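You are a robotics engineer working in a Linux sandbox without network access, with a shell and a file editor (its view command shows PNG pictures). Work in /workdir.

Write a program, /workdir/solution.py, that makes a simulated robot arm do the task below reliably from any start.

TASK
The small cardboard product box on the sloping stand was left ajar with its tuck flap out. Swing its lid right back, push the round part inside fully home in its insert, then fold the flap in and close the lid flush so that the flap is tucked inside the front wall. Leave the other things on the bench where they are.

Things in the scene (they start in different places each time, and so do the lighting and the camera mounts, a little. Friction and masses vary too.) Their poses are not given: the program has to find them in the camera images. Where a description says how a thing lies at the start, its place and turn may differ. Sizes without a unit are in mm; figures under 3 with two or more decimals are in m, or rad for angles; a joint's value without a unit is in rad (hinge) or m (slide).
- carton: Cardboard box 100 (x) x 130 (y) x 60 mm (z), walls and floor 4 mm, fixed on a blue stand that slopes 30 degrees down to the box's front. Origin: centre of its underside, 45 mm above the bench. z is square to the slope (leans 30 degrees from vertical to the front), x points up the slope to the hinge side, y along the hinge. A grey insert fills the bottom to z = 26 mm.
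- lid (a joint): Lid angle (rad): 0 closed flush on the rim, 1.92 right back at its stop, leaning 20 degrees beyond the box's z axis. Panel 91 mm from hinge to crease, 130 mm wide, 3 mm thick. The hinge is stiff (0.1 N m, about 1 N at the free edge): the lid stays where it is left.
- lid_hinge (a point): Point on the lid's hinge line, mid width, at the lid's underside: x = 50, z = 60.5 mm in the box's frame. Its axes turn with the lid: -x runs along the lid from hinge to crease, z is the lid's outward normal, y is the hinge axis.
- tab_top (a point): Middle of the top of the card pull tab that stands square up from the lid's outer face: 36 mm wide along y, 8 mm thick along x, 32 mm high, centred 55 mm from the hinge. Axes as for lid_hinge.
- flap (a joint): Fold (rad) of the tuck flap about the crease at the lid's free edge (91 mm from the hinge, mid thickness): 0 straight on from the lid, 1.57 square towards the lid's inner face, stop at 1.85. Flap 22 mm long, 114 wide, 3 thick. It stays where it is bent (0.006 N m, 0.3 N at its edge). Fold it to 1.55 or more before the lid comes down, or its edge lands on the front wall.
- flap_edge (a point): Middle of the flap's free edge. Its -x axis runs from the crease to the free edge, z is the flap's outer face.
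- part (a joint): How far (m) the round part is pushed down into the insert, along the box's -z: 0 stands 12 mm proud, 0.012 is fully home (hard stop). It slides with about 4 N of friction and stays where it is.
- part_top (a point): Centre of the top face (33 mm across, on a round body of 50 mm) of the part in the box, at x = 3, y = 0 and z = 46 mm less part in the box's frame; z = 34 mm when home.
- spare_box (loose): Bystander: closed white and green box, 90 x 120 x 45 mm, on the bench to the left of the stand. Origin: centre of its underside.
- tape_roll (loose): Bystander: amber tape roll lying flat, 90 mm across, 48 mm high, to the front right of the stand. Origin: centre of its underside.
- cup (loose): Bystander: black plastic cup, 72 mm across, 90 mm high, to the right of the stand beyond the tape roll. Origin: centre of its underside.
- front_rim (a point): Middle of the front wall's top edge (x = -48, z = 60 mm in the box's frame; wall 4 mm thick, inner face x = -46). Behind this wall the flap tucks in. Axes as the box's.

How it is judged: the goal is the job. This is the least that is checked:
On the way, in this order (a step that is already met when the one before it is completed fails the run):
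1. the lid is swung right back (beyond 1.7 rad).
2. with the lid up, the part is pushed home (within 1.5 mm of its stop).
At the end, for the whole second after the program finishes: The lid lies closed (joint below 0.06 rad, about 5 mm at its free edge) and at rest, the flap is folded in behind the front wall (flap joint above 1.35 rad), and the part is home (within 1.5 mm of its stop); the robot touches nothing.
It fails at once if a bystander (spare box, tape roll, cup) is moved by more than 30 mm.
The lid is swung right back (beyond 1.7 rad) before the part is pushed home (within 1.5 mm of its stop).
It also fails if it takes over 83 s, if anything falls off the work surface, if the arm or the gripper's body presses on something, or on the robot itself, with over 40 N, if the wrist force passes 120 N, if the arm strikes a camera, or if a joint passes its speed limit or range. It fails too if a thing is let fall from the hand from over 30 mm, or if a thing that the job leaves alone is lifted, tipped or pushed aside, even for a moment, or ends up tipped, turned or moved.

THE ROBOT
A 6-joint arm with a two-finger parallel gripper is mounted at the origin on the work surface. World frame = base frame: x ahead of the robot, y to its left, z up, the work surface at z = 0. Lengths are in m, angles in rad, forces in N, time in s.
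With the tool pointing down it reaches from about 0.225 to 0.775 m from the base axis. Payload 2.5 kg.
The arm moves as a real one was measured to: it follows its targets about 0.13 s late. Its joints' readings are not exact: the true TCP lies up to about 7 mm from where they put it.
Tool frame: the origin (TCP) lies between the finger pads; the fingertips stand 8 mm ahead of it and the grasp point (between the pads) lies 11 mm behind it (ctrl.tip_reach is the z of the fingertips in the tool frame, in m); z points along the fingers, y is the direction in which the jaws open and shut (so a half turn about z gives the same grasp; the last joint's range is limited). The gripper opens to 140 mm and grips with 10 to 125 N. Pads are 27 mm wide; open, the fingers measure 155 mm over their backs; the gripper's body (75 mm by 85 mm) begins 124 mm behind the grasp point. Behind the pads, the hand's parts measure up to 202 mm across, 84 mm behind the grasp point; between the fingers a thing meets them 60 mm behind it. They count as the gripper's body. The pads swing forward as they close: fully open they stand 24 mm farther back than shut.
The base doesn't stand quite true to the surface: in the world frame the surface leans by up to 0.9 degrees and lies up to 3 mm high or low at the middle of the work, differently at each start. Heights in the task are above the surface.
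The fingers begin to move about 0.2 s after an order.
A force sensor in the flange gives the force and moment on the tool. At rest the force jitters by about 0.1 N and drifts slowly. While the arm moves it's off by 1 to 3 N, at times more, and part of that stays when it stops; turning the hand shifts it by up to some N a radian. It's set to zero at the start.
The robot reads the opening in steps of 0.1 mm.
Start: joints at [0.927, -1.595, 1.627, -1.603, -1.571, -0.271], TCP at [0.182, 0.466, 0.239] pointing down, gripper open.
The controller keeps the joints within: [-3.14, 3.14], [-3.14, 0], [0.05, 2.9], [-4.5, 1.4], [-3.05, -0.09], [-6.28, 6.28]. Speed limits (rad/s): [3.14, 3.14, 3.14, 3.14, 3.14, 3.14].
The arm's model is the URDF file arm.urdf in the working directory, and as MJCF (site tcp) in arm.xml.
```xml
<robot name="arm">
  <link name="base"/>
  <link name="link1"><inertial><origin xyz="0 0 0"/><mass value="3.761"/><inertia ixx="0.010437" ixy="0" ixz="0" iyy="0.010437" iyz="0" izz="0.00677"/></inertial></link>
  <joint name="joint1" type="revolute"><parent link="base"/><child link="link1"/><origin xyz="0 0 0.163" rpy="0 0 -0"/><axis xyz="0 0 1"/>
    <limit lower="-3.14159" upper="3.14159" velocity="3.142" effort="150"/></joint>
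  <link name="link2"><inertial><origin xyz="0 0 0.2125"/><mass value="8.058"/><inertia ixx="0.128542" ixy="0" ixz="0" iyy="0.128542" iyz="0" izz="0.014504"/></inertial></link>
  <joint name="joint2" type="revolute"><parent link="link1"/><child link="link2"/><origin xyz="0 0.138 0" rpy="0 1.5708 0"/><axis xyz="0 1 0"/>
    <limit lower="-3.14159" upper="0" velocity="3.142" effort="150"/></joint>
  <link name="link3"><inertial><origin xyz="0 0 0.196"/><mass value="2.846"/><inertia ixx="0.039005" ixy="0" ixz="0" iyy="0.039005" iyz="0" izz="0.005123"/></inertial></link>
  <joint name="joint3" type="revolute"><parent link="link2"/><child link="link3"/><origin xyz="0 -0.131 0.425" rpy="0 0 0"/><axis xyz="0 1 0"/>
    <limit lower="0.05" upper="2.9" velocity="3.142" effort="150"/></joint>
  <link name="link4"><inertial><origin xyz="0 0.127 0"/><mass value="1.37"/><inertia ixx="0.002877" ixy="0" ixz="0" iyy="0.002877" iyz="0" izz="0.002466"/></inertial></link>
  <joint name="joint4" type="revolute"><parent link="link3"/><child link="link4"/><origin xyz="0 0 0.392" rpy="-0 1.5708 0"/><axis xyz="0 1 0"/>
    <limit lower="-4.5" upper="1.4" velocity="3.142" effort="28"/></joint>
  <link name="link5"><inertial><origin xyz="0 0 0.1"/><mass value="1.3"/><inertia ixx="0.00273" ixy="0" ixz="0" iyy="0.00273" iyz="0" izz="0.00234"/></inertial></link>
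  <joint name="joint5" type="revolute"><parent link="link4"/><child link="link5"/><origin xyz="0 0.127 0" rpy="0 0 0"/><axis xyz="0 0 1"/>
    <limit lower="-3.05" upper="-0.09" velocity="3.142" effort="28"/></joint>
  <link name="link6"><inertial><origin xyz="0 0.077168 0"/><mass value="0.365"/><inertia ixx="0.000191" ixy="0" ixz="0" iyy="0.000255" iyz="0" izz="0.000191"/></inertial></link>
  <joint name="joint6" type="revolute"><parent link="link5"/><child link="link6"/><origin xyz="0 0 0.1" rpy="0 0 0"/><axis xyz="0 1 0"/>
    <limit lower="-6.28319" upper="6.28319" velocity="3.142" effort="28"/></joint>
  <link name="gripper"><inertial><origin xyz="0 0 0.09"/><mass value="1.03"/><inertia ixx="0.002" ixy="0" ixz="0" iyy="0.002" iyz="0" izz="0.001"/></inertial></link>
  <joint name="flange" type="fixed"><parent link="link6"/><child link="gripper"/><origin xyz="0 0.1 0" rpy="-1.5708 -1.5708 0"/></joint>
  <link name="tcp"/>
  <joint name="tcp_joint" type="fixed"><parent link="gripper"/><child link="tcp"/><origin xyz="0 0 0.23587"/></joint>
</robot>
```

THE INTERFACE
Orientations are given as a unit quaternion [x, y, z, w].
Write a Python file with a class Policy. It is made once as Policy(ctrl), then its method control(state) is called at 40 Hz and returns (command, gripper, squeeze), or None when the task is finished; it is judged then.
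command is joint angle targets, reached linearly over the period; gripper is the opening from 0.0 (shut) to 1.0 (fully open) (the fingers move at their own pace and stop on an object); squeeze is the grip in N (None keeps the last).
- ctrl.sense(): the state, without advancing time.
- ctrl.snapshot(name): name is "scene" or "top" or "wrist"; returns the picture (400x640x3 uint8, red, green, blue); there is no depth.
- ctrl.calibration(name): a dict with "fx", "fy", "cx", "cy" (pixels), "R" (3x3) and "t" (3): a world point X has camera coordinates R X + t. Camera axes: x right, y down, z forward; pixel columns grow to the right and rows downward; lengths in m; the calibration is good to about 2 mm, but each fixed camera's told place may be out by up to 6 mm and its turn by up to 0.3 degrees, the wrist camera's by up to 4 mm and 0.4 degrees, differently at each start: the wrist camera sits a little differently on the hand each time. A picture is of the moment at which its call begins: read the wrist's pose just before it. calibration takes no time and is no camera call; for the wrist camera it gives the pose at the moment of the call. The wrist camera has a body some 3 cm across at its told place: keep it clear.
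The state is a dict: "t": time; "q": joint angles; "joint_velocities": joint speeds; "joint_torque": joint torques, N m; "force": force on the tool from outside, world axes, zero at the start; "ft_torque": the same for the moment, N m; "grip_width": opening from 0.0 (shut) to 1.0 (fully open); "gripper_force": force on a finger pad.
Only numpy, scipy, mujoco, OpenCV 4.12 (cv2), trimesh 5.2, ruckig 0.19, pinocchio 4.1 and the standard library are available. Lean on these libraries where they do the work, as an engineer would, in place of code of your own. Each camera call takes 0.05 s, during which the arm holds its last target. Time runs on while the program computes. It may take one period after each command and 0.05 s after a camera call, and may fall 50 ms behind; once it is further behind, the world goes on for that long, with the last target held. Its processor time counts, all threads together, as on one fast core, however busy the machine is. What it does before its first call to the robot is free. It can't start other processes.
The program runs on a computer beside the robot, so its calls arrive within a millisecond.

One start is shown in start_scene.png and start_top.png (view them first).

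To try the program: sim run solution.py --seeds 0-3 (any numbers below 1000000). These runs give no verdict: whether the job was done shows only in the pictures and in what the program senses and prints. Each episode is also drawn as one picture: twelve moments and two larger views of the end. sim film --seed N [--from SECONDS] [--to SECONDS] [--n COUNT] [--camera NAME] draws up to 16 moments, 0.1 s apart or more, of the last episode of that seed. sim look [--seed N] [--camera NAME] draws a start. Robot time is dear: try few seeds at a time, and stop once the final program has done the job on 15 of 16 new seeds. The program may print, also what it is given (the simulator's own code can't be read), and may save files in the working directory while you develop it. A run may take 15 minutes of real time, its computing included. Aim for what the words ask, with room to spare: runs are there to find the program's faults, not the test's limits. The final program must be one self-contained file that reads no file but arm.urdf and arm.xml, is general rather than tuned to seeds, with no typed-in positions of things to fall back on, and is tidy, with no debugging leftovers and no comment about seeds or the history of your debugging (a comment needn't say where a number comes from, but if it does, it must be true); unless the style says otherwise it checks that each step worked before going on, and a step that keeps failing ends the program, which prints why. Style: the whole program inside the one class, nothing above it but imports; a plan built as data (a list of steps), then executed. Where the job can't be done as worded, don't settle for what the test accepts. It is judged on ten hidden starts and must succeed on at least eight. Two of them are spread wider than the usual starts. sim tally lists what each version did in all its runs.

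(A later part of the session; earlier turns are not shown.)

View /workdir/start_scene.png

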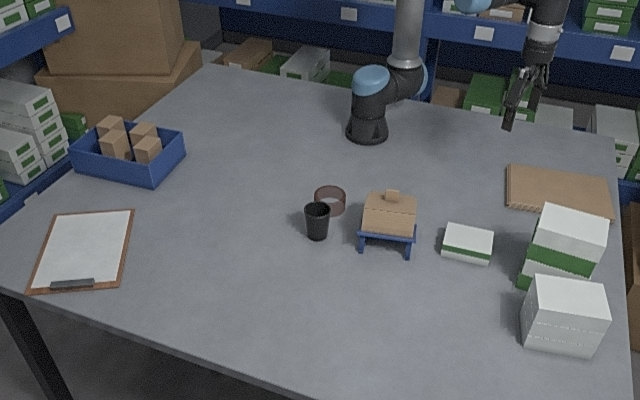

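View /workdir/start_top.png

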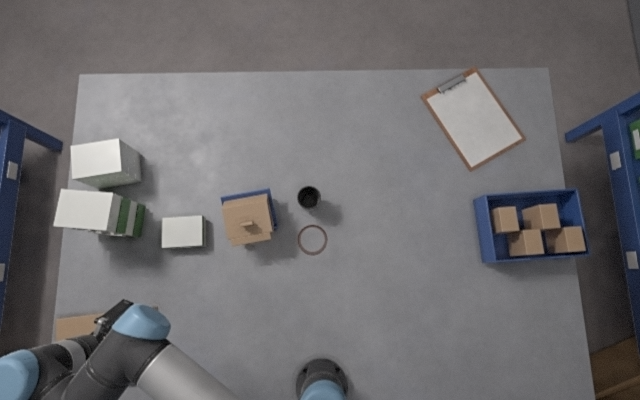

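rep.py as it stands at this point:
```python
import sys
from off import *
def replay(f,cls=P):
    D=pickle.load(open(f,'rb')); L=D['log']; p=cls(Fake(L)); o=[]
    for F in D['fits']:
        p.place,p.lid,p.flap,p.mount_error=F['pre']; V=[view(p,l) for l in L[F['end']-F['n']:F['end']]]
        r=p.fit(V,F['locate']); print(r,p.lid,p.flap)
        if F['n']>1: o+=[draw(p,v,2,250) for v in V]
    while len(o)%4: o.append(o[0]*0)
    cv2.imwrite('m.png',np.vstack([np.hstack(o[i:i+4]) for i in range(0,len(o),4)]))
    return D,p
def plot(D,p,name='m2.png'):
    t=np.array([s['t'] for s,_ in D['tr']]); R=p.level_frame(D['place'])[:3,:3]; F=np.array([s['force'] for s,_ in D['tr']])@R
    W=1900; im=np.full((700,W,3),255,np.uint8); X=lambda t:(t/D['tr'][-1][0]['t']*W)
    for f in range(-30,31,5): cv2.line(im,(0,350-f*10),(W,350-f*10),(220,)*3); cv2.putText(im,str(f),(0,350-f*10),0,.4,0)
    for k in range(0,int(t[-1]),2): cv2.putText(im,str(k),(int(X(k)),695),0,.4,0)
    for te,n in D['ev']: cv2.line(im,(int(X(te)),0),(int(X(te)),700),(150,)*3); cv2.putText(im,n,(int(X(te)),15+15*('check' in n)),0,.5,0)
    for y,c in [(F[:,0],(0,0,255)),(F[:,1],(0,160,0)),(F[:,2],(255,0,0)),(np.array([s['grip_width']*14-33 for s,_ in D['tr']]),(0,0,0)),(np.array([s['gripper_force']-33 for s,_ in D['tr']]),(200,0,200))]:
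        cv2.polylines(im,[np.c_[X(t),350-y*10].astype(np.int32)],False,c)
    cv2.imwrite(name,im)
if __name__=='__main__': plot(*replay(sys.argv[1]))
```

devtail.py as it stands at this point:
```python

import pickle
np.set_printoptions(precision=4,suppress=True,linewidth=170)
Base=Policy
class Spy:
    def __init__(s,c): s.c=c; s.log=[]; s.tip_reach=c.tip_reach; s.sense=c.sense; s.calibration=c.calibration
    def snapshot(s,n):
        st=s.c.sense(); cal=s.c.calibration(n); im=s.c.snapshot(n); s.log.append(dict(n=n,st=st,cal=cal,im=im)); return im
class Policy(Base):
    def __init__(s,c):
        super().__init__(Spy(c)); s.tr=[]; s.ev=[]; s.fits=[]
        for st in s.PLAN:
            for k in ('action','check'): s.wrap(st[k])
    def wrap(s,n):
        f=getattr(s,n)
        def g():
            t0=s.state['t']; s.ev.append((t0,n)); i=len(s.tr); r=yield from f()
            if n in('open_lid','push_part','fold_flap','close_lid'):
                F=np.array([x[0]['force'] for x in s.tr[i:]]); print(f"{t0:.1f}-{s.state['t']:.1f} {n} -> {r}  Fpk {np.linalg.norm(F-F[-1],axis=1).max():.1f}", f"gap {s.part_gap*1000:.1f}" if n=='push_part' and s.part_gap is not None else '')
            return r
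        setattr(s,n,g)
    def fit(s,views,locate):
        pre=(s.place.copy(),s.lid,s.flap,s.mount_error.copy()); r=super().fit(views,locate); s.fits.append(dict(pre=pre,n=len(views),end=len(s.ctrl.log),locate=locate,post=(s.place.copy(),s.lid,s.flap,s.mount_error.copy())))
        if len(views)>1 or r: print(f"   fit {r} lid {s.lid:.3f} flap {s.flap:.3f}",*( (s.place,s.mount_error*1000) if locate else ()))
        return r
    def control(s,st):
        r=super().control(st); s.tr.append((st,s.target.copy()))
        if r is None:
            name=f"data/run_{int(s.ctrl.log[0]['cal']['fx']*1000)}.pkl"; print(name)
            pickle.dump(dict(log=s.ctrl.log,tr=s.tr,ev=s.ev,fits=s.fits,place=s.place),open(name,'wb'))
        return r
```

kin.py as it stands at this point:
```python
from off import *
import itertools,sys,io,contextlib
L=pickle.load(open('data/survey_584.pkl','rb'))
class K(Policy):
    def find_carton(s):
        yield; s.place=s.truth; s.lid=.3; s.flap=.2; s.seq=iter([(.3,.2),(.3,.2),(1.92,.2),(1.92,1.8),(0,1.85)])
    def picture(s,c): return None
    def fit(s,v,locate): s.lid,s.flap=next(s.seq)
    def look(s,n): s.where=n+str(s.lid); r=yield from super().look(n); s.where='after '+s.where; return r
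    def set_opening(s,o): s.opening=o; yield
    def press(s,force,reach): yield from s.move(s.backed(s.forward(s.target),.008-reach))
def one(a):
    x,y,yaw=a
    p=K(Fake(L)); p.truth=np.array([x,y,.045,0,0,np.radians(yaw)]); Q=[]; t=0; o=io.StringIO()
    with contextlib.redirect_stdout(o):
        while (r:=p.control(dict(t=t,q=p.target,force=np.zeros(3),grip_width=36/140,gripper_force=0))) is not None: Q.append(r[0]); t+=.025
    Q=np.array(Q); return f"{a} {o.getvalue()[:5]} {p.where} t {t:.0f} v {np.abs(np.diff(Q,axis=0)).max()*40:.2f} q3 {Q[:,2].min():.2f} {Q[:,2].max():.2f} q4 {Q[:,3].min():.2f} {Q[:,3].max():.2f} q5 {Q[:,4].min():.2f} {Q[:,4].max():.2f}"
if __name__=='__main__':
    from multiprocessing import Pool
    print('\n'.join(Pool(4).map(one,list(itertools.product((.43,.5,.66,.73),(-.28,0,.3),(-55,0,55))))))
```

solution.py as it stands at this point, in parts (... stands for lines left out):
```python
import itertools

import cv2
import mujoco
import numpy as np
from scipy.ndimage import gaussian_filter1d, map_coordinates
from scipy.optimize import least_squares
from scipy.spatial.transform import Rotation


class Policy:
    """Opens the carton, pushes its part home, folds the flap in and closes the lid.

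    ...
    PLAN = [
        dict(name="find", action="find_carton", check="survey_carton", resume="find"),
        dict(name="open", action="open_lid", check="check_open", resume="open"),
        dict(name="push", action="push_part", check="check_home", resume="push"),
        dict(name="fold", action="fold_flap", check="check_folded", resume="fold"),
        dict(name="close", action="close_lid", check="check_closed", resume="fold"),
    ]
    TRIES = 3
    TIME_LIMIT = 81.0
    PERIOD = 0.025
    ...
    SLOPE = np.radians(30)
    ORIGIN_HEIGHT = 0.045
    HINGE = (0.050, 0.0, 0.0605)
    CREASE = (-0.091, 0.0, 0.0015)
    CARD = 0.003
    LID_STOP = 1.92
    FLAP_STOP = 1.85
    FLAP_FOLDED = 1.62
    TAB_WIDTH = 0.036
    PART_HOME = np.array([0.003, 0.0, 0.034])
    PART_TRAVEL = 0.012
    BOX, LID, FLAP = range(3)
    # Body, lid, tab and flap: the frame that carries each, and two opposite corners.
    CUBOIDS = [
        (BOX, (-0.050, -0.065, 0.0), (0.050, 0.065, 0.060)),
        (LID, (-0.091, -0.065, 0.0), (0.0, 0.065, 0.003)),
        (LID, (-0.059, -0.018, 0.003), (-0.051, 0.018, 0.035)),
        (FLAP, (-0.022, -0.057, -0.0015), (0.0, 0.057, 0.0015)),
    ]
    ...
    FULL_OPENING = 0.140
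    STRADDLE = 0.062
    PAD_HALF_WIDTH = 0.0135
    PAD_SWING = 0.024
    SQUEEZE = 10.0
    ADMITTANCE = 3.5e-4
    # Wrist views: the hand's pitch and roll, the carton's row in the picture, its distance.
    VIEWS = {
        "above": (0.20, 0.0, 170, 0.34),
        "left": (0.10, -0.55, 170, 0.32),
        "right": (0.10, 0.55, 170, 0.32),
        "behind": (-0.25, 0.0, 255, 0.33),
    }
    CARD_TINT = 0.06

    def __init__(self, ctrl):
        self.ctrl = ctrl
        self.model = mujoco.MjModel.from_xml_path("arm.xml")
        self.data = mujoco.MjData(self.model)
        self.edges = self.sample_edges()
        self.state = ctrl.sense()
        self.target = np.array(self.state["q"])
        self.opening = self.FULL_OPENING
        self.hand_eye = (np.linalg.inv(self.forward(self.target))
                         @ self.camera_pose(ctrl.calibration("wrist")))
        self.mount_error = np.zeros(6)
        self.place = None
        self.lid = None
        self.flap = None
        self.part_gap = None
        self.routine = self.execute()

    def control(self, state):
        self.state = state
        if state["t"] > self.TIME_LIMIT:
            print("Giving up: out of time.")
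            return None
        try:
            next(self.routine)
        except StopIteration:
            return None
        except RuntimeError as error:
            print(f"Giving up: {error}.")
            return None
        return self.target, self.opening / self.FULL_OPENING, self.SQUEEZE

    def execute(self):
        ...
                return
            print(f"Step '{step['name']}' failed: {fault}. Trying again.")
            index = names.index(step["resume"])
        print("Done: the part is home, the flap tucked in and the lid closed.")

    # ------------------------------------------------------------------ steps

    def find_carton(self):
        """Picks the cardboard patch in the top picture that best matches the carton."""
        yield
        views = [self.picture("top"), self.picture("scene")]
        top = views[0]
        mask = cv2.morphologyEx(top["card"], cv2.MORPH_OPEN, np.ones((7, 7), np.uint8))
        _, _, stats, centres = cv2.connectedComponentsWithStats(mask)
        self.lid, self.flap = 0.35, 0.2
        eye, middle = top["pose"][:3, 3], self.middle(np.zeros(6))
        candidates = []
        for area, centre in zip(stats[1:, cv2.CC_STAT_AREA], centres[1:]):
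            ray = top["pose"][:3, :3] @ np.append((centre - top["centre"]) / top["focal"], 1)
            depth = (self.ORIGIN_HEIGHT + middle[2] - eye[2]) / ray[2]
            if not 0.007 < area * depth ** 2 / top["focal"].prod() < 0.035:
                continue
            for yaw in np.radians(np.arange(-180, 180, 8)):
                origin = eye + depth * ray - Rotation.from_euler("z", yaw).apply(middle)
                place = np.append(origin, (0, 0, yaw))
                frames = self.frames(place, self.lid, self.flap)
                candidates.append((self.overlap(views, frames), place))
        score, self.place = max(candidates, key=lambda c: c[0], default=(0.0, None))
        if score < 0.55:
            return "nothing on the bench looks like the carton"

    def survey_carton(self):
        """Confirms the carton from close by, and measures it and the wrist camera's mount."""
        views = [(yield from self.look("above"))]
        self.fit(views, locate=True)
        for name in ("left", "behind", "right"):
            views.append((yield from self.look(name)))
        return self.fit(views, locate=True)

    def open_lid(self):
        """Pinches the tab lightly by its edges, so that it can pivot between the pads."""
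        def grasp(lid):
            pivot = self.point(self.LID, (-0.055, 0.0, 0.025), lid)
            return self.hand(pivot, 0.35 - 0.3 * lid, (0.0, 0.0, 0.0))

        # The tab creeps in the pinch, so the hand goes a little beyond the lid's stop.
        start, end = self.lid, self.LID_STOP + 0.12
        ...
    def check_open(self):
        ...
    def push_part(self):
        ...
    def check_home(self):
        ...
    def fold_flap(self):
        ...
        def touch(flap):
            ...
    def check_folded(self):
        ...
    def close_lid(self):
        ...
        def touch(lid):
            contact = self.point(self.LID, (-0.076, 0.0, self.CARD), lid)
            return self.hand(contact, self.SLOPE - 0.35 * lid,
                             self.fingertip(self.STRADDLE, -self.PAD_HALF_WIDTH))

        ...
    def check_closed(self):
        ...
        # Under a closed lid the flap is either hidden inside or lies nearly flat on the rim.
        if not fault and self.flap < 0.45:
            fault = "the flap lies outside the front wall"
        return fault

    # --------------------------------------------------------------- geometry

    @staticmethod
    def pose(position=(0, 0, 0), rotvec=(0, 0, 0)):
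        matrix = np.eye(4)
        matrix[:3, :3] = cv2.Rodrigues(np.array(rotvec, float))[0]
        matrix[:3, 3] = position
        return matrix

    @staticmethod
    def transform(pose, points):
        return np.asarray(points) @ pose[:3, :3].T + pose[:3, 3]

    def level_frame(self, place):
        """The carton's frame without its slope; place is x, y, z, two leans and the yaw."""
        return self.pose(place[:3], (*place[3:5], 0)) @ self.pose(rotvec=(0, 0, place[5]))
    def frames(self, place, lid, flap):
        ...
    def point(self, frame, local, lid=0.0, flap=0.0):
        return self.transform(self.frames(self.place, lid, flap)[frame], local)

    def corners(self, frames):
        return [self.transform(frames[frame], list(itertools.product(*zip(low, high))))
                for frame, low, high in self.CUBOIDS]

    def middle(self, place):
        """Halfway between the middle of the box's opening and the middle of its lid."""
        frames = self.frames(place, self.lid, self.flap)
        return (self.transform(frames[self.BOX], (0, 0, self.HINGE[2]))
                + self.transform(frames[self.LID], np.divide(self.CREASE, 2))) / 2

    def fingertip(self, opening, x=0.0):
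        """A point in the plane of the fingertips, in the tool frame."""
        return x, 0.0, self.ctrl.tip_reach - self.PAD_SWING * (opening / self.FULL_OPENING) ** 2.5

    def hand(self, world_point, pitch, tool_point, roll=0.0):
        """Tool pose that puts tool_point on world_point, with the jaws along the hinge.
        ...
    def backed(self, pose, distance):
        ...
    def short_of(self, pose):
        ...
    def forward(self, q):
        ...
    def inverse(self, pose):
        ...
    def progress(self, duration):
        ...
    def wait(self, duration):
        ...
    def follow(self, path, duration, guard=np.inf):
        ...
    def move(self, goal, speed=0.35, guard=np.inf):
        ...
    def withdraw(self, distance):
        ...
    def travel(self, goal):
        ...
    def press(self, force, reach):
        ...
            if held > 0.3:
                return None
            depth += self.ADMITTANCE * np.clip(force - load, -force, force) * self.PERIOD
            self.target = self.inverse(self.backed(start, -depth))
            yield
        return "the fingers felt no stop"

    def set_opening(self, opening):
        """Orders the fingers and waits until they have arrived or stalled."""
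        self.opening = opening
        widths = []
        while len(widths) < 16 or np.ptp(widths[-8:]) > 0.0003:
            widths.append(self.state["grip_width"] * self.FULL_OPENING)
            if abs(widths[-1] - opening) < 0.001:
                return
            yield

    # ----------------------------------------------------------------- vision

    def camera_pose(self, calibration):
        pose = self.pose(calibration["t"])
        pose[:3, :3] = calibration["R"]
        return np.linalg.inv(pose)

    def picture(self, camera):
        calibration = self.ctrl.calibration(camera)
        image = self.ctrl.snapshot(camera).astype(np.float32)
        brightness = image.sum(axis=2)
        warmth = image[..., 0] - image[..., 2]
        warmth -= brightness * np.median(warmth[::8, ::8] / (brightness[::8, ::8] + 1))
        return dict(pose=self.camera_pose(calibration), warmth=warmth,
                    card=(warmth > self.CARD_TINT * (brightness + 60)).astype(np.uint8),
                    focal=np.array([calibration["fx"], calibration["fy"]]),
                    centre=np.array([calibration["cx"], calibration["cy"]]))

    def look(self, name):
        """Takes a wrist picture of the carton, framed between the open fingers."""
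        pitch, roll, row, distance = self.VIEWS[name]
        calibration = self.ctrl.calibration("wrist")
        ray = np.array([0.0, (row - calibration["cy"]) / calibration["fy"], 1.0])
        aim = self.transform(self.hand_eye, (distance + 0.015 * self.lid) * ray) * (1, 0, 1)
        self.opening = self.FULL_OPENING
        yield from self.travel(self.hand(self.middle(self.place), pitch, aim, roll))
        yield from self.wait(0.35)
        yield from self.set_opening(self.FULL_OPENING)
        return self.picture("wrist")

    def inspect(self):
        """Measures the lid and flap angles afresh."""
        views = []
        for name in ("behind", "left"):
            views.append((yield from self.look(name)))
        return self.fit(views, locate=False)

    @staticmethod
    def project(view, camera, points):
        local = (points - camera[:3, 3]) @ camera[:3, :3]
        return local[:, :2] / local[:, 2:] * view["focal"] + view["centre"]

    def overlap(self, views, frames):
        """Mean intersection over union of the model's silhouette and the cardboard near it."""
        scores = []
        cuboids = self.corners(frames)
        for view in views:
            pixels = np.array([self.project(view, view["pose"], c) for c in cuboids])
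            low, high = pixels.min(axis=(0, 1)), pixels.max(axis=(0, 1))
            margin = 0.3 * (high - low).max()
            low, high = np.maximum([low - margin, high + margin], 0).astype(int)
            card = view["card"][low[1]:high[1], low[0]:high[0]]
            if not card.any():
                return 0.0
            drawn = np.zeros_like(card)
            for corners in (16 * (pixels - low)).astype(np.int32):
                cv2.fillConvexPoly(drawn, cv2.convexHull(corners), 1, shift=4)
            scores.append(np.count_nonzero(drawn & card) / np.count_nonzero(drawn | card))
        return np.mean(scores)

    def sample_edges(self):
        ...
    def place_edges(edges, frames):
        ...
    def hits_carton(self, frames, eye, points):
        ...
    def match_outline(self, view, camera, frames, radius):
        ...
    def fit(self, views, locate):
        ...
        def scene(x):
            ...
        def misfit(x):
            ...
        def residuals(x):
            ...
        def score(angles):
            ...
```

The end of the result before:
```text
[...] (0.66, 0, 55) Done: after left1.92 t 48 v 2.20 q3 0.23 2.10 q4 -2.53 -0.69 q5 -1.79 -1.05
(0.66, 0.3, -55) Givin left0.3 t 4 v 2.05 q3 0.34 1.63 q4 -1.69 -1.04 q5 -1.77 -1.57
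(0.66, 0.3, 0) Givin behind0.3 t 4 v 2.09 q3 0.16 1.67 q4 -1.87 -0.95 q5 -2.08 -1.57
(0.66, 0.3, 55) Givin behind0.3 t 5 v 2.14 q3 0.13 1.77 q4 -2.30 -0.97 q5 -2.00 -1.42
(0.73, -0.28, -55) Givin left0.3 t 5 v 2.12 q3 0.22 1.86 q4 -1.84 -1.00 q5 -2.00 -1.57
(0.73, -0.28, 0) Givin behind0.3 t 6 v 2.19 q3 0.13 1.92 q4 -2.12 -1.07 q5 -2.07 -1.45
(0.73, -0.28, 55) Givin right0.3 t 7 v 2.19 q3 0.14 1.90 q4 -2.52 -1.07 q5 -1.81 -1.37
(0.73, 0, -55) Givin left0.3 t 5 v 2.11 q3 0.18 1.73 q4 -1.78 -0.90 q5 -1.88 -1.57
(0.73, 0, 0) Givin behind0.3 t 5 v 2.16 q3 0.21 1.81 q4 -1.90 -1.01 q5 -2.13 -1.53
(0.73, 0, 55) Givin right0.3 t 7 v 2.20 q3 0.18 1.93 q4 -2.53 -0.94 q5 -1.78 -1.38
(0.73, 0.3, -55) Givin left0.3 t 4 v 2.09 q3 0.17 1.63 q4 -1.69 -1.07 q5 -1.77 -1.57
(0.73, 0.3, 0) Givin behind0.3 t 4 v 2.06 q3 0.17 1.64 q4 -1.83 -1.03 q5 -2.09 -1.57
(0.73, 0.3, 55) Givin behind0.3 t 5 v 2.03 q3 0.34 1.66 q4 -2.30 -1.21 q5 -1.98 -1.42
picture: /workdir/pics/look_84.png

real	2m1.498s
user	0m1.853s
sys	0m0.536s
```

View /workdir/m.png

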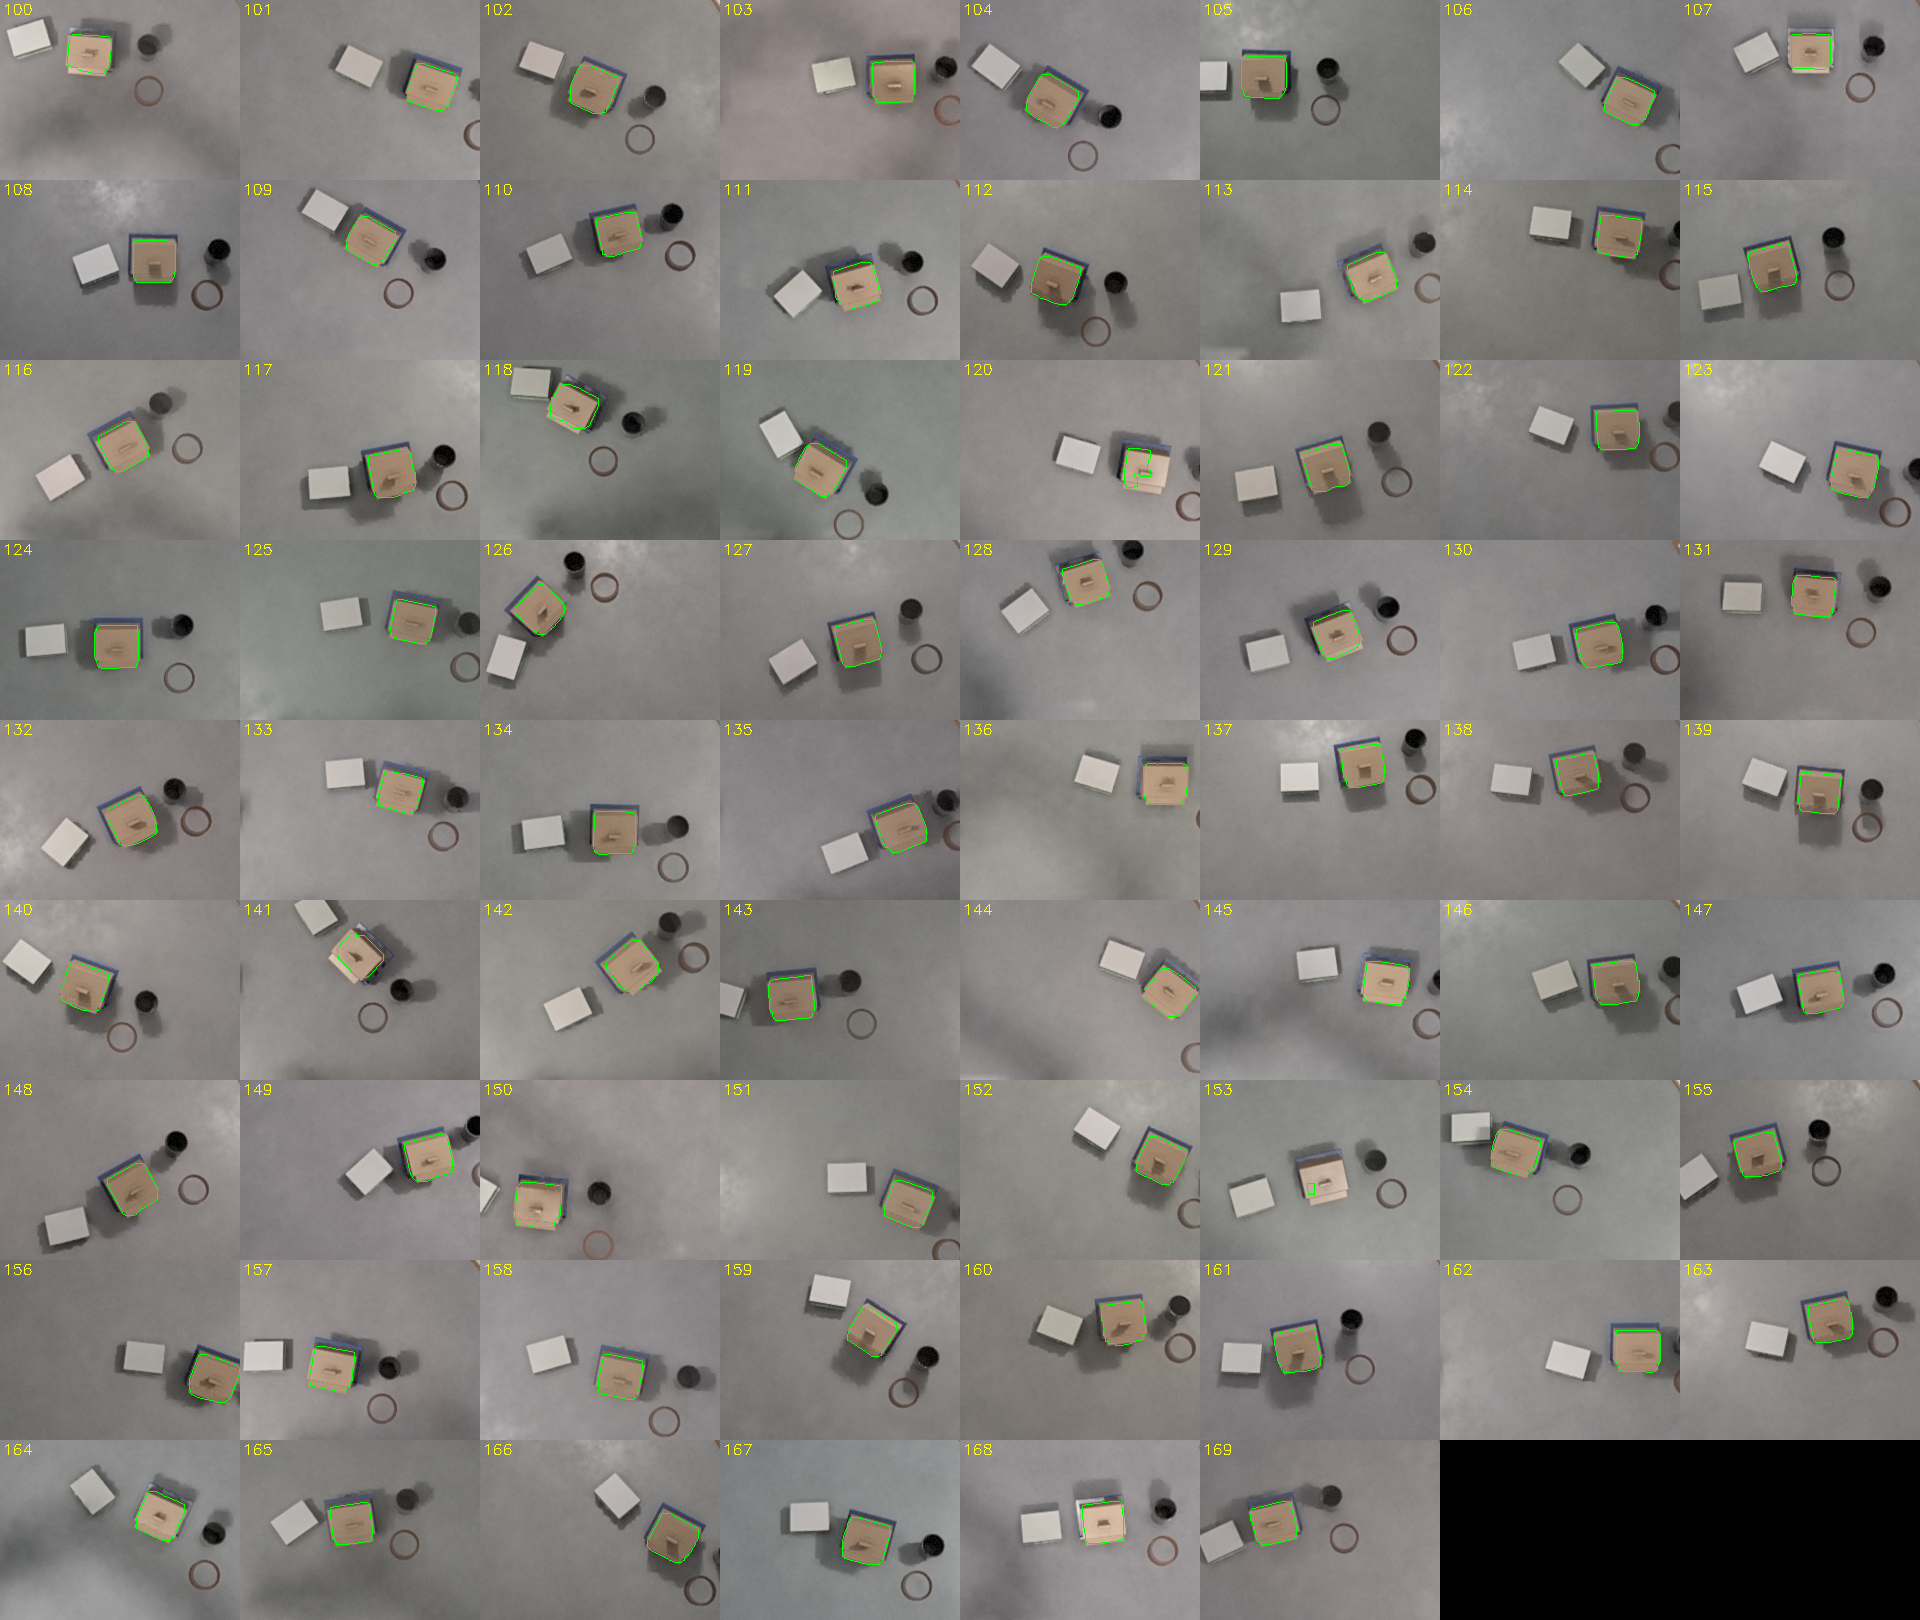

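```bash
cd /workdir; python3 - <<'E'
import cv2,numpy as np,pickle
F=[l.split()[1] for l in open('looks.txt')]
def feat(im):
    f=im.astype(np.float32); s=f[::8,::8].reshape(-1,3)+1; f=f/np.median(s/s.mean(1,keepdims=True),axis=0)
    r,g,b=f.transpose(2,0,1); return np.minimum(r-b,3*np.minimum(r-g,g-b)),f.mean(2)
o=[]
ims=[(cv2.imread(F[s-100])[...,::-1],(slice(110,290),slice(190,430))) for s in (100,107,120,153,141,168,105,150)]
L=pickle.load(open('data/run_393499.pkl','rb'))['log']
ims+=[(L[i]['im'],(slice(20,380),slice(60,540))) for i in (1,3,5,6,7,8,9,11)]
for im,sl in ims:
    w,b=feat(im); m=(w>np.clip(.16*b,8,20)).astype(np.uint8); v=im[...,::-1].copy(); cv2.drawContours(v,cv2.findContours(m,cv2.RETR_LIST,1)[0],-1,(0,255,0),1)
    o.append(np.vstack([cv2.resize(a[sl],(240,180),interpolation=cv2.INTER_AREA) for a in (v,cv2.applyColorMap(np.clip(w*4,0,255).astype(np.uint8),cv2.COLORMAP_TURBO))]))
cv2.imwrite('m.png',np.vstack([np.hstack(o[:8]),np.hstack(o[8:])]))
E
```

View /workdir/m.png

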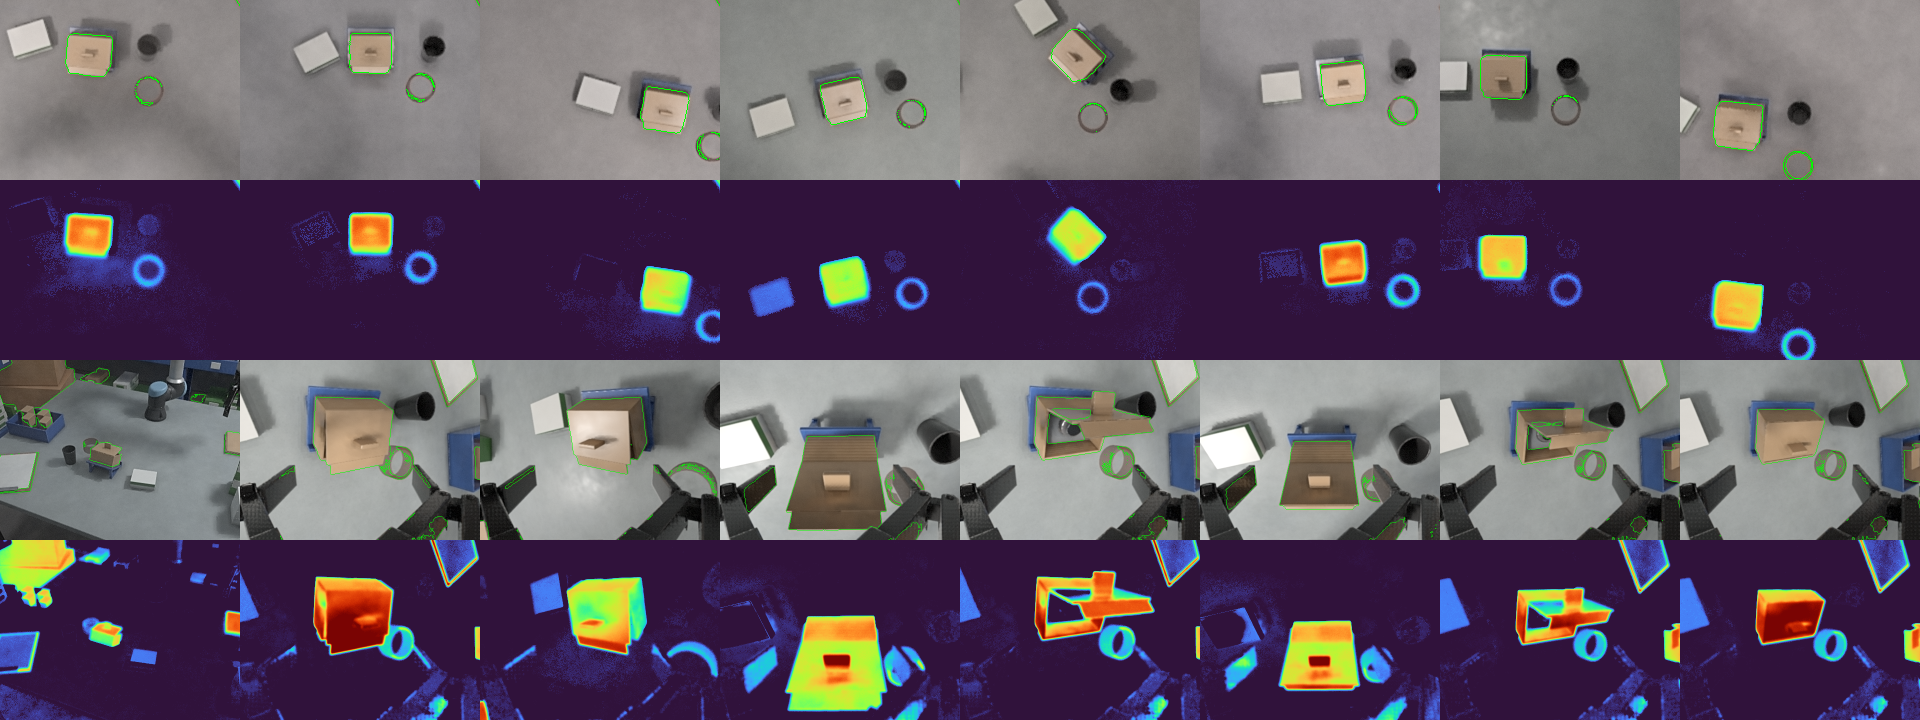

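```bash
cd /workdir; python3 - <<'E'
s=open('solution.py').read()
def rep(a,b):
    global s
    assert s.count(a)==1,a
    s=s.replace(a,b)
def block(a,b,new):
    global s
    i=s.index(a); j=s.index(b,i) if b else len(s); s=s[:i]+new+s[j:]
rep("import least_squares","import least_squares, minimize")
rep("    CARD_TINT = 0.06\n","    VIEW_ELBOW = 0.6\n")
block("    def find_carton","    def survey_carton",'''    def find_carton(self):
        """Picks the patch of cardboard that best matches the carton in both fixed cameras."""
        def place(guess):
            return np.array([*guess[:2], self.ORIGIN_HEIGHT, 0.0, 0.0, guess[2]])

        def cost(guess):
            return -self.overlap(views, self.frames(place(guess), self.lid, self.flap))

        yield from self.move(self.start_pose, speed=0.5)
        views = [self.picture("top"), self.picture("scene")]
        self.lid, self.flap = self.AJAR
        middle = np.vstack(self.corners(self.frames(np.zeros(6), *self.AJAR))[:2]).mean(axis=0)
        guesses = []
        for view in views:
            mask = cv2.morphologyEx(view["card"], cv2.MORPH_OPEN, np.ones((9, 9), np.uint8))
            _, _, stats, centres = cv2.connectedComponentsWithStats(mask)
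            eye, axes = view["pose"][:3, 3], view["pose"][:3, :3]
            for area, centre in zip(stats[1:, cv2.CC_STAT_AREA], centres[1:]):
                ray = axes @ np.append((centre - view["centre"]) / view["focal"], 1)
                depth = (self.ORIGIN_HEIGHT + middle[2] - eye[2]) / ray[2]
                if 0.005 < area * depth ** 2 / view["focal"].prod() < 0.035:
                    for yaw in np.radians(np.arange(-90, 91, 15)):
                        origin = eye + depth * ray - Rotation.from_euler("z", yaw).apply(middle)
                        guesses.append(np.append(origin[:2], yaw))
        simplex = np.vstack([np.zeros(3), np.diag([0.01, 0.01, 0.15])])
        results = [minimize(cost, guess, method="Nelder-Mead",
                            options=dict(initial_simplex=guess + simplex, maxfev=70))
                   for guess in sorted(guesses, key=cost)[:12]]
        best = min(results, key=lambda result: result.fun, default=None)
        if best is None or -best.fun < 0.55:
            return "nothing on the bench looks like the carton"
        self.place = place(best.x)
        return None

''')
rep("""    FLAP_FOLDED = 1.62
""","""    FLAP_FOLDED = 1.62
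    AJAR = (0.35, 0.2)
""")
rep("""        self.hand_eye = (np.linalg.inv(self.forward(self.target))
                         @ self.camera_pose(ctrl.calibration("wrist")))
""","""        self.start_pose = self.forward(self.target)
        self.hand_eye = np.linalg.inv(self.start_pose) @ self.camera_pose(ctrl.calibration("wrist"))
""")
rep("0.35 - 0.3 * lid","0.55 - 0.3 * lid")
rep("self.SLOPE - 0.35 * lid","self.SLOPE - 0.28 * lid")
block("    def picture","    @staticmethod\n    def project",'''    def picture(self, camera):
        """A view: the camera's model, the picture's red less blue, and a mask of cardboard."""
        calibration = self.ctrl.calibration(camera)
        image = self.ctrl.snapshot(camera).astype(np.float32)
        # The grey bench fills most of every picture and sets the white balance.
        sample = image[::8, ::8].reshape(-1, 3) + 1
        image /= np.median(sample / sample.mean(axis=1, keepdims=True), axis=0)
        red, green, blue = cv2.split(image)
        tint = np.minimum(red - blue, 3 * np.minimum(red - green, green - blue))
        return dict(pose=self.camera_pose(calibration), warmth=red - blue,
                    card=(tint > np.clip(0.16 * green, 12, 19)).astype(np.uint8),
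                    focal=np.array([calibration["fx"], calibration["fy"]]),
                    centre=np.array([calibration["cx"], calibration["cy"]]))

    def viewpoint(self, name):
        """Tool pose for a wrist view, leant towards the base as far as the arm's reach demands."""
        pitch, roll, row, distance = self.VIEWS[name]
        calibration = self.ctrl.calibration("wrist")
        ray = np.array([0.0, (row - calibration["cy"]) / calibration["fy"], 1.0])
        aim = self.transform(self.hand_eye, (distance + 0.03 * self.lid) * ray) * (1, 0, 1)
        middle = (self.point(self.BOX, (0, 0, self.HINGE[2]))
                  + self.point(self.LID, np.divide(self.CREASE, 2), self.lid)) / 2
        wanted = self.hand((0, 0, 0), pitch, aim, roll)
        axis = np.cross(middle, (0, 0, 1)) / np.linalg.norm(middle[:2])
        for lean in np.arange(0, 1.0, 0.04):
            pose = self.pose(middle, lean * axis) @ wanted
            with contextlib.suppress(RuntimeError):
                if self.inverse(pose)[2] > self.VIEW_ELBOW:
                    return pose
        raise RuntimeError("no view of the carton is within the arm's reach")

    def look(self, name):
        """Takes a wrist picture of the carton, framed between the open fingers."""
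        self.opening = self.FULL_OPENING
        yield from self.travel(self.viewpoint(name))
        yield from self.wait(0.35)
        yield from self.set_opening(self.FULL_OPENING)
        return self.picture("wrist")

    def inspect(self):
        """Measures the lid and flap angles afresh, from behind and from the nearer side."""
        left_is_nearer = self.level_frame(self.place)[:3, 1] @ self.place[:3] < 0
        views = []
        for name in ("left" if left_is_nearer else "right", "behind"):
            views.append((yield from self.look(name)))
        return self.fit(views, locate=False)

''')
block("    def middle(","    def fingertip","")
rep("import itertools","import contextlib\nimport itertools")
block("    def fit(",None,'''    def refine(self, views, angles, locate):
        """Fits the model's outline to wrist views, starting from the given lid and flap angles.

        The unknowns are the place (6), the two angles, the error of the camera's mount (6),
        and for each view a small error of the arm's pose (6). Without locate, the place and
        the mount are held close to their known values. Returns how well the outline agrees
        (0 to 1) and the unknowns.
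        """
        def scene(x):
            cameras = [view["pose"] @ self.pose(*(x[8:14] + error).reshape(2, 3))
                       for view, error in zip(views, x[14:].reshape(-1, 6))]
            return self.frames(x[:6], x[6], x[7]), cameras

        def misfit(x):
            frames, cameras = scene(x)
            return np.concatenate([
                ((self.project(view, camera, self.place_edges(edges, frames)[0]) - border)
                 * normals).sum(axis=1)
                for view, camera, (edges, normals, border, _) in zip(views, cameras, matches)])

        def residuals(x):
            errors, scale = misfit(x), radius / 6
            robust = scale * np.sign(errors) * np.sqrt(np.log1p((errors / scale) ** 2))
            return np.append(robust, (x - prior) / spread)

        x = np.concatenate([self.place, angles, self.mount_error, np.zeros(6 * len(views))])
        prior = x.copy()
        spread = np.array([1e-3] * 6 + [1.0, 0.5] + [1e-4] * 6
                          + ([7e-4] * 3 + [2e-3] * 3) * len(views))
        if locate:
            prior[2:5], spread[:6] = (self.ORIGIN_HEIGHT, 0, 0), (0.02, 0.02, 0.004, 0.01, 0.01, 0.3)
            prior[8:14], spread[8:14] = 0, [2e-3] * 3 + [4e-3] * 3
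        for radius in (24, 12, 6, 3) if locate else (10, 6, 3):
            frames, cameras = scene(x)
            matches = [self.match_outline(view, camera, frames, radius)
                       for view, camera in zip(views, cameras)]
            x = least_squares(residuals, x, x_scale="jac", max_nfev=8, ftol=1e-3).x
        return np.exp(-misfit(x) ** 2 / 2).sum() / sum(match[3] for match in matches), x

    def fit(self, views, locate):
        """Measures the lid and flap angles in wrist views; with locate, the place and mount too."""
        def first_lid(flap):
            return max(np.linspace(0, self.LID_STOP, 33),
                       key=lambda lid: self.overlap(corrected, self.frames(self.place, lid, flap)))

        mount = self.pose(*self.mount_error.reshape(2, 3))
        corrected = [dict(view, pose=view["pose"] @ mount) for view in views]
        flaps = [self.flap] if locate else np.linspace(0.2, self.FLAP_STOP, 3)
        results = [self.refine(views, (first_lid(flap), flap), locate) for flap in flaps]
        # A flap that is hidden fits at any angle: such a tie goes to the most folded.
        agreement, x = max(results, key=lambda result: result[0] + 0.003 * result[1][7])
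        if agreement < 0.65:
            return f"only {agreement:.0%} of the carton's outline is where it should be"
        self.lid, self.flap = np.clip(x[6:8], 0, (self.LID_STOP, self.FLAP_STOP))
        if locate:
            self.place, self.mount_error = x[:6], x[8:14]
        return None
''')
open('solution.py','w').write(s)

s=open('devtail.py').read()
rep("    def control","""    def refine(s,v,a,l):
        r=super().refine(v,a,l); s.cands.append(f"{r[0]:.3f}:{r[1][6]:.3f},{r[1][7]:.2f}"); return r
    def control""")
rep("        pre=(","        s.cands=[]; pre=(")
rep("""flap {s.flap:.3f}",""","""flap {s.flap:.3f}",s.cands,""")
rep("""            return r
        setattr""","""            else:
                G=max([x[0]['gripper_force'] for x in s.tr[i+8:]],default=0)
                if G>0 or r: print('   !!',n,r,'pad force',G)
            return r
        setattr""")
open('devtail.py','w').write(s)

s=open('kin.py').read()
rep("Q.append(r[0]); t+=.025","Q.append(r[0]); t+=.025; p.audit()")
rep("    def set_opening","""    w=.14; gap=(1,''); trav=False
    def travel(s,g): s.trav=True; yield from super().travel(g); s.trav=False
    def audit(s):
        s.w+=np.clip(s.opening-s.w,-.004,.004)
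        if not s.trav: return
        z=s.fingertip(s.w)[2]; P=[(x,k*y,zz) for x in(-.0135,.0135) for k in(-1,1) for y,zz in [(s.w/2,z),(s.w/2+.008,z),(s.w/2+.008,z-.03),(s.w/2+.031,z-.075),(s.w/2,z-.065)]]
        P=s.transform(s.forward(s.target),P); fr=s.frames(s.place,s.lid,s.flap)
        for f,lo,hi in s.CUBOIDS:
            l=s.transform(np.linalg.inv(fr[f]),P); s.gap=min(s.gap,(round(float(np.linalg.norm(l-np.clip(l,lo,hi),axis=1).min()),3),s.where))
    def set_opening""")
rep("{p.where} t","{p.gap} t")
rep("(.43,.5,.66,.73),(-.28,0,.3)","(.43,.55,.66,.72),(-.28,0,.3)")
open('kin.py','w').write(s)
E
OMP_NUM_THREADS=1 python3 kin.py; python3 rep.py data/run_393499.pkl
```

```text
(0.43, -0.28, -55) Done: (0.022, 'right1.92') t 44 v 1.86 q3 0.93 2.45 q4 -2.81 -1.13 q5 -2.07 -1.04
(0.43, -0.28, 0) Done: (0.022, 'left1.92') t 43 v 2.19 q3 1.00 2.36 q4 -2.39 -1.18 q5 -2.02 -1.06
(0.43, -0.28, 55) Done: (0.022, 'left1.92') t 44 v 2.08 q3 0.81 2.32 q4 -2.17 -0.92 q5 -1.82 -1.14
(0.43, 0, -55) Done: (0.022, 'right1.92') t 45 v 2.18 q3 1.38 2.40 q4 -2.52 -1.19 q5 -2.05 -1.01
(0.43, 0, 0) Done: (0.022, 'right1.92') t 42 v 1.77 q3 1.20 2.65 q4 -2.53 -1.14 q5 -2.12 -1.16
(0.43, 0, 55) Done: (0.022, 'left1.92') t 43 v 1.85 q3 1.40 2.47 q4 -2.12 -1.12 q5 -1.79 -1.06
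(0.43, 0.3, -55) Done: (0.022, 'right1.92') t 44 v 1.74 q3 0.73 2.32 q4 -2.43 -0.90 q5 -2.09 -1.35
(0.43, 0.3, 0) Done: (0.022, 'right1.92') t 42 v 1.89 q3 0.94 2.35 q4 -2.75 -1.15 q5 -2.01 -1.01
(0.43, 0.3, 55) Done: (0.022, 'left1.92') t 42 v 1.89 q3 0.88 2.41 q4 -2.57 -1.14 q5 -2.10 -1.11
(0.55, -0.28, -55) Done: (0.022, 'right1.92') t 42 v 2.19 q3 0.64 2.17 q4 -2.78 -1.12 q5 -2.05 -1.01
(0.55, -0.28, 0) Done: (0.022, 'left1.92') t 42 v 2.20 q3 0.65 2.17 q4 -2.57 -1.16 q5 -2.06 -1.12
(0.55, -0.28, 55) Done: (0.022, 'left1.92') t 43 v 1.89 q3 0.69 2.18 q4 -2.43 -1.03 q5 -1.82 -1.09
(0.55, 0, -55) Done: (0.022, 'right1.92') t 44 v 2.02 q3 1.00 2.28 q4 -2.54 -1.11 q5 -2.04 -1.06
(0.55, 0, 0) Done: (0.022, 'right1.92') t 43 v 2.19 q3 0.69 2.42 q4 -2.79 -1.05 q5 -2.13 -1.11
(0.55, 0, 55) Done: (0.022, 'left1.92') t 43 v 2.05 q3 0.97 2.32 q4 -2.43 -1.00 q5 -1.79 -1.05
(0.55, 0.3, -55) Done: (0.022, 'right1.92') t 43 v 2.20 q3 0.63 2.16 q4 -2.52 -1.04 q5 -2.09 -1.35
(0.55, 0.3, 0) Done: (0.022, 'right1.92') t 40 v 2.19 q3 0.70 2.15 q4 -2.77 -1.18 q5 -2.05 -1.01
(0.55, 0.3, 55) Done: (0.022, 'left1.92') t 40 v 2.19 q3 0.70 2.15 q4 -2.58 -1.17 q5 -2.06 -1.12
(0.66, -0.28, -55) Done: (0.022, 'right1.92') t 42 v 2.20 q3 0.48 1.91 q4 -2.68 -1.12 q5 -2.04 -1.02
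(0.66, -0.28, 0) Done: (0.022, 'left1.92') t 41 v 2.19 q3 0.44 1.96 q4 -2.60 -1.10 q5 -2.07 -1.17
(0.66, -0.28, 55) Done: (0.022, 'left1.92') t 44 v 2.19 q3 0.63 1.97 q4 -2.52 -1.21 q5 -1.82 -1.06
(0.66, 0, -55) Done: (0.022, 'right1.92') t 44 v 2.18 q3 0.67 2.08 q4 -2.48 -1.10 q5 -2.03 -1.11
(0.66, 0, 0) Done: (0.022, 'right1.92') t 41 v 2.19 q3 0.61 2.15 q4 -2.79 -1.13 q5 -2.13 -1.07
(0.66, 0, 55) Done: (0.022, 'left1.92') t 43 v 2.19 q3 0.57 2.10 q4 -2.52 -0.97 q5 -1.79 -1.05
(0.66, 0.3, -55) Done: (0.022, 'right1.92') t 44 v 2.19 q3 0.56 1.94 q4 -2.54 -1.16 q5 -2.09 -1.35
(0.66, 0.3, 0) Done: (0.022, 'right1.92') t 40 v 2.20 q3 0.36 1.91 q4 -2.72 -1.11 q5 -2.07 -1.01
(0.66, 0.3, 55) Done: (0.022, 'left1.92') t 41 v 2.19 q3 0.40 1.87 q4 -2.51 -1.02 q5 -2.02 -1.13
(0.72, -0.28, -55) Givin (0.039, 'after right0.3') t 14 v 2.11 q3 0.14 1.87 q4 -2.40 -1.08 q5 -2.05 -1.04
(0.72, -0.28, 0) Givin (0.039, 'after right0.3') t 14 v 2.19 q3 0.15 1.92 q4 -2.37 -1.08 q5 -2.07 -1.14
(0.72, -0.28, 55) Done: (0.022, 'left1.92') t 44 v 2.18 q3 0.29 1.90 q4 -2.52 -1.13 q5 -1.82 -1.06
(0.72, 0, -55) Done: (0.022, 'right1.92') t 42 v 2.17 q3 0.58 1.95 q4 -2.42 -1.20 q5 -2.03 -1.13
(0.72, 0, 0) Done: (0.022, 'right1.92') t 41 v 2.13 q3 0.36 2.00 q4 -2.76 -1.11 q5 -2.13 -1.06
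(0.72, 0, 55) Done: (0.022, 'left1.92') t 41 v 2.19 q3 0.59 1.95 q4 -2.52 -1.14 q5 -1.79 -1.05
(0.72, 0.3, -55) Done: (0.022, 'right1.92') t 44 v 2.19 q3 0.15 1.81 q4 -2.52 -1.05 q5 -2.09 -1.30
(0.72, 0.3, 0) Givin (0.039, 'after right0.3') t 13 v 2.09 q3 0.09 1.67 q4 -2.46 -1.07 q5 -2.09 -1.01
(0.72, 0.3, 55) Givin (0.039, 'after right0.3') t 13 v 2.18 q3 0.17 1.66 q4 -2.29 -1.12 q5 -1.99 -1.14
None 0.3078587147701556 0.2262997559149126
None 0.2941701039378898 0.19880931257092457
None 1.8407012836418273 0.7757435886195329
None 1.8223979997528048 1.8219702608647135
None 0.0 1.85
```

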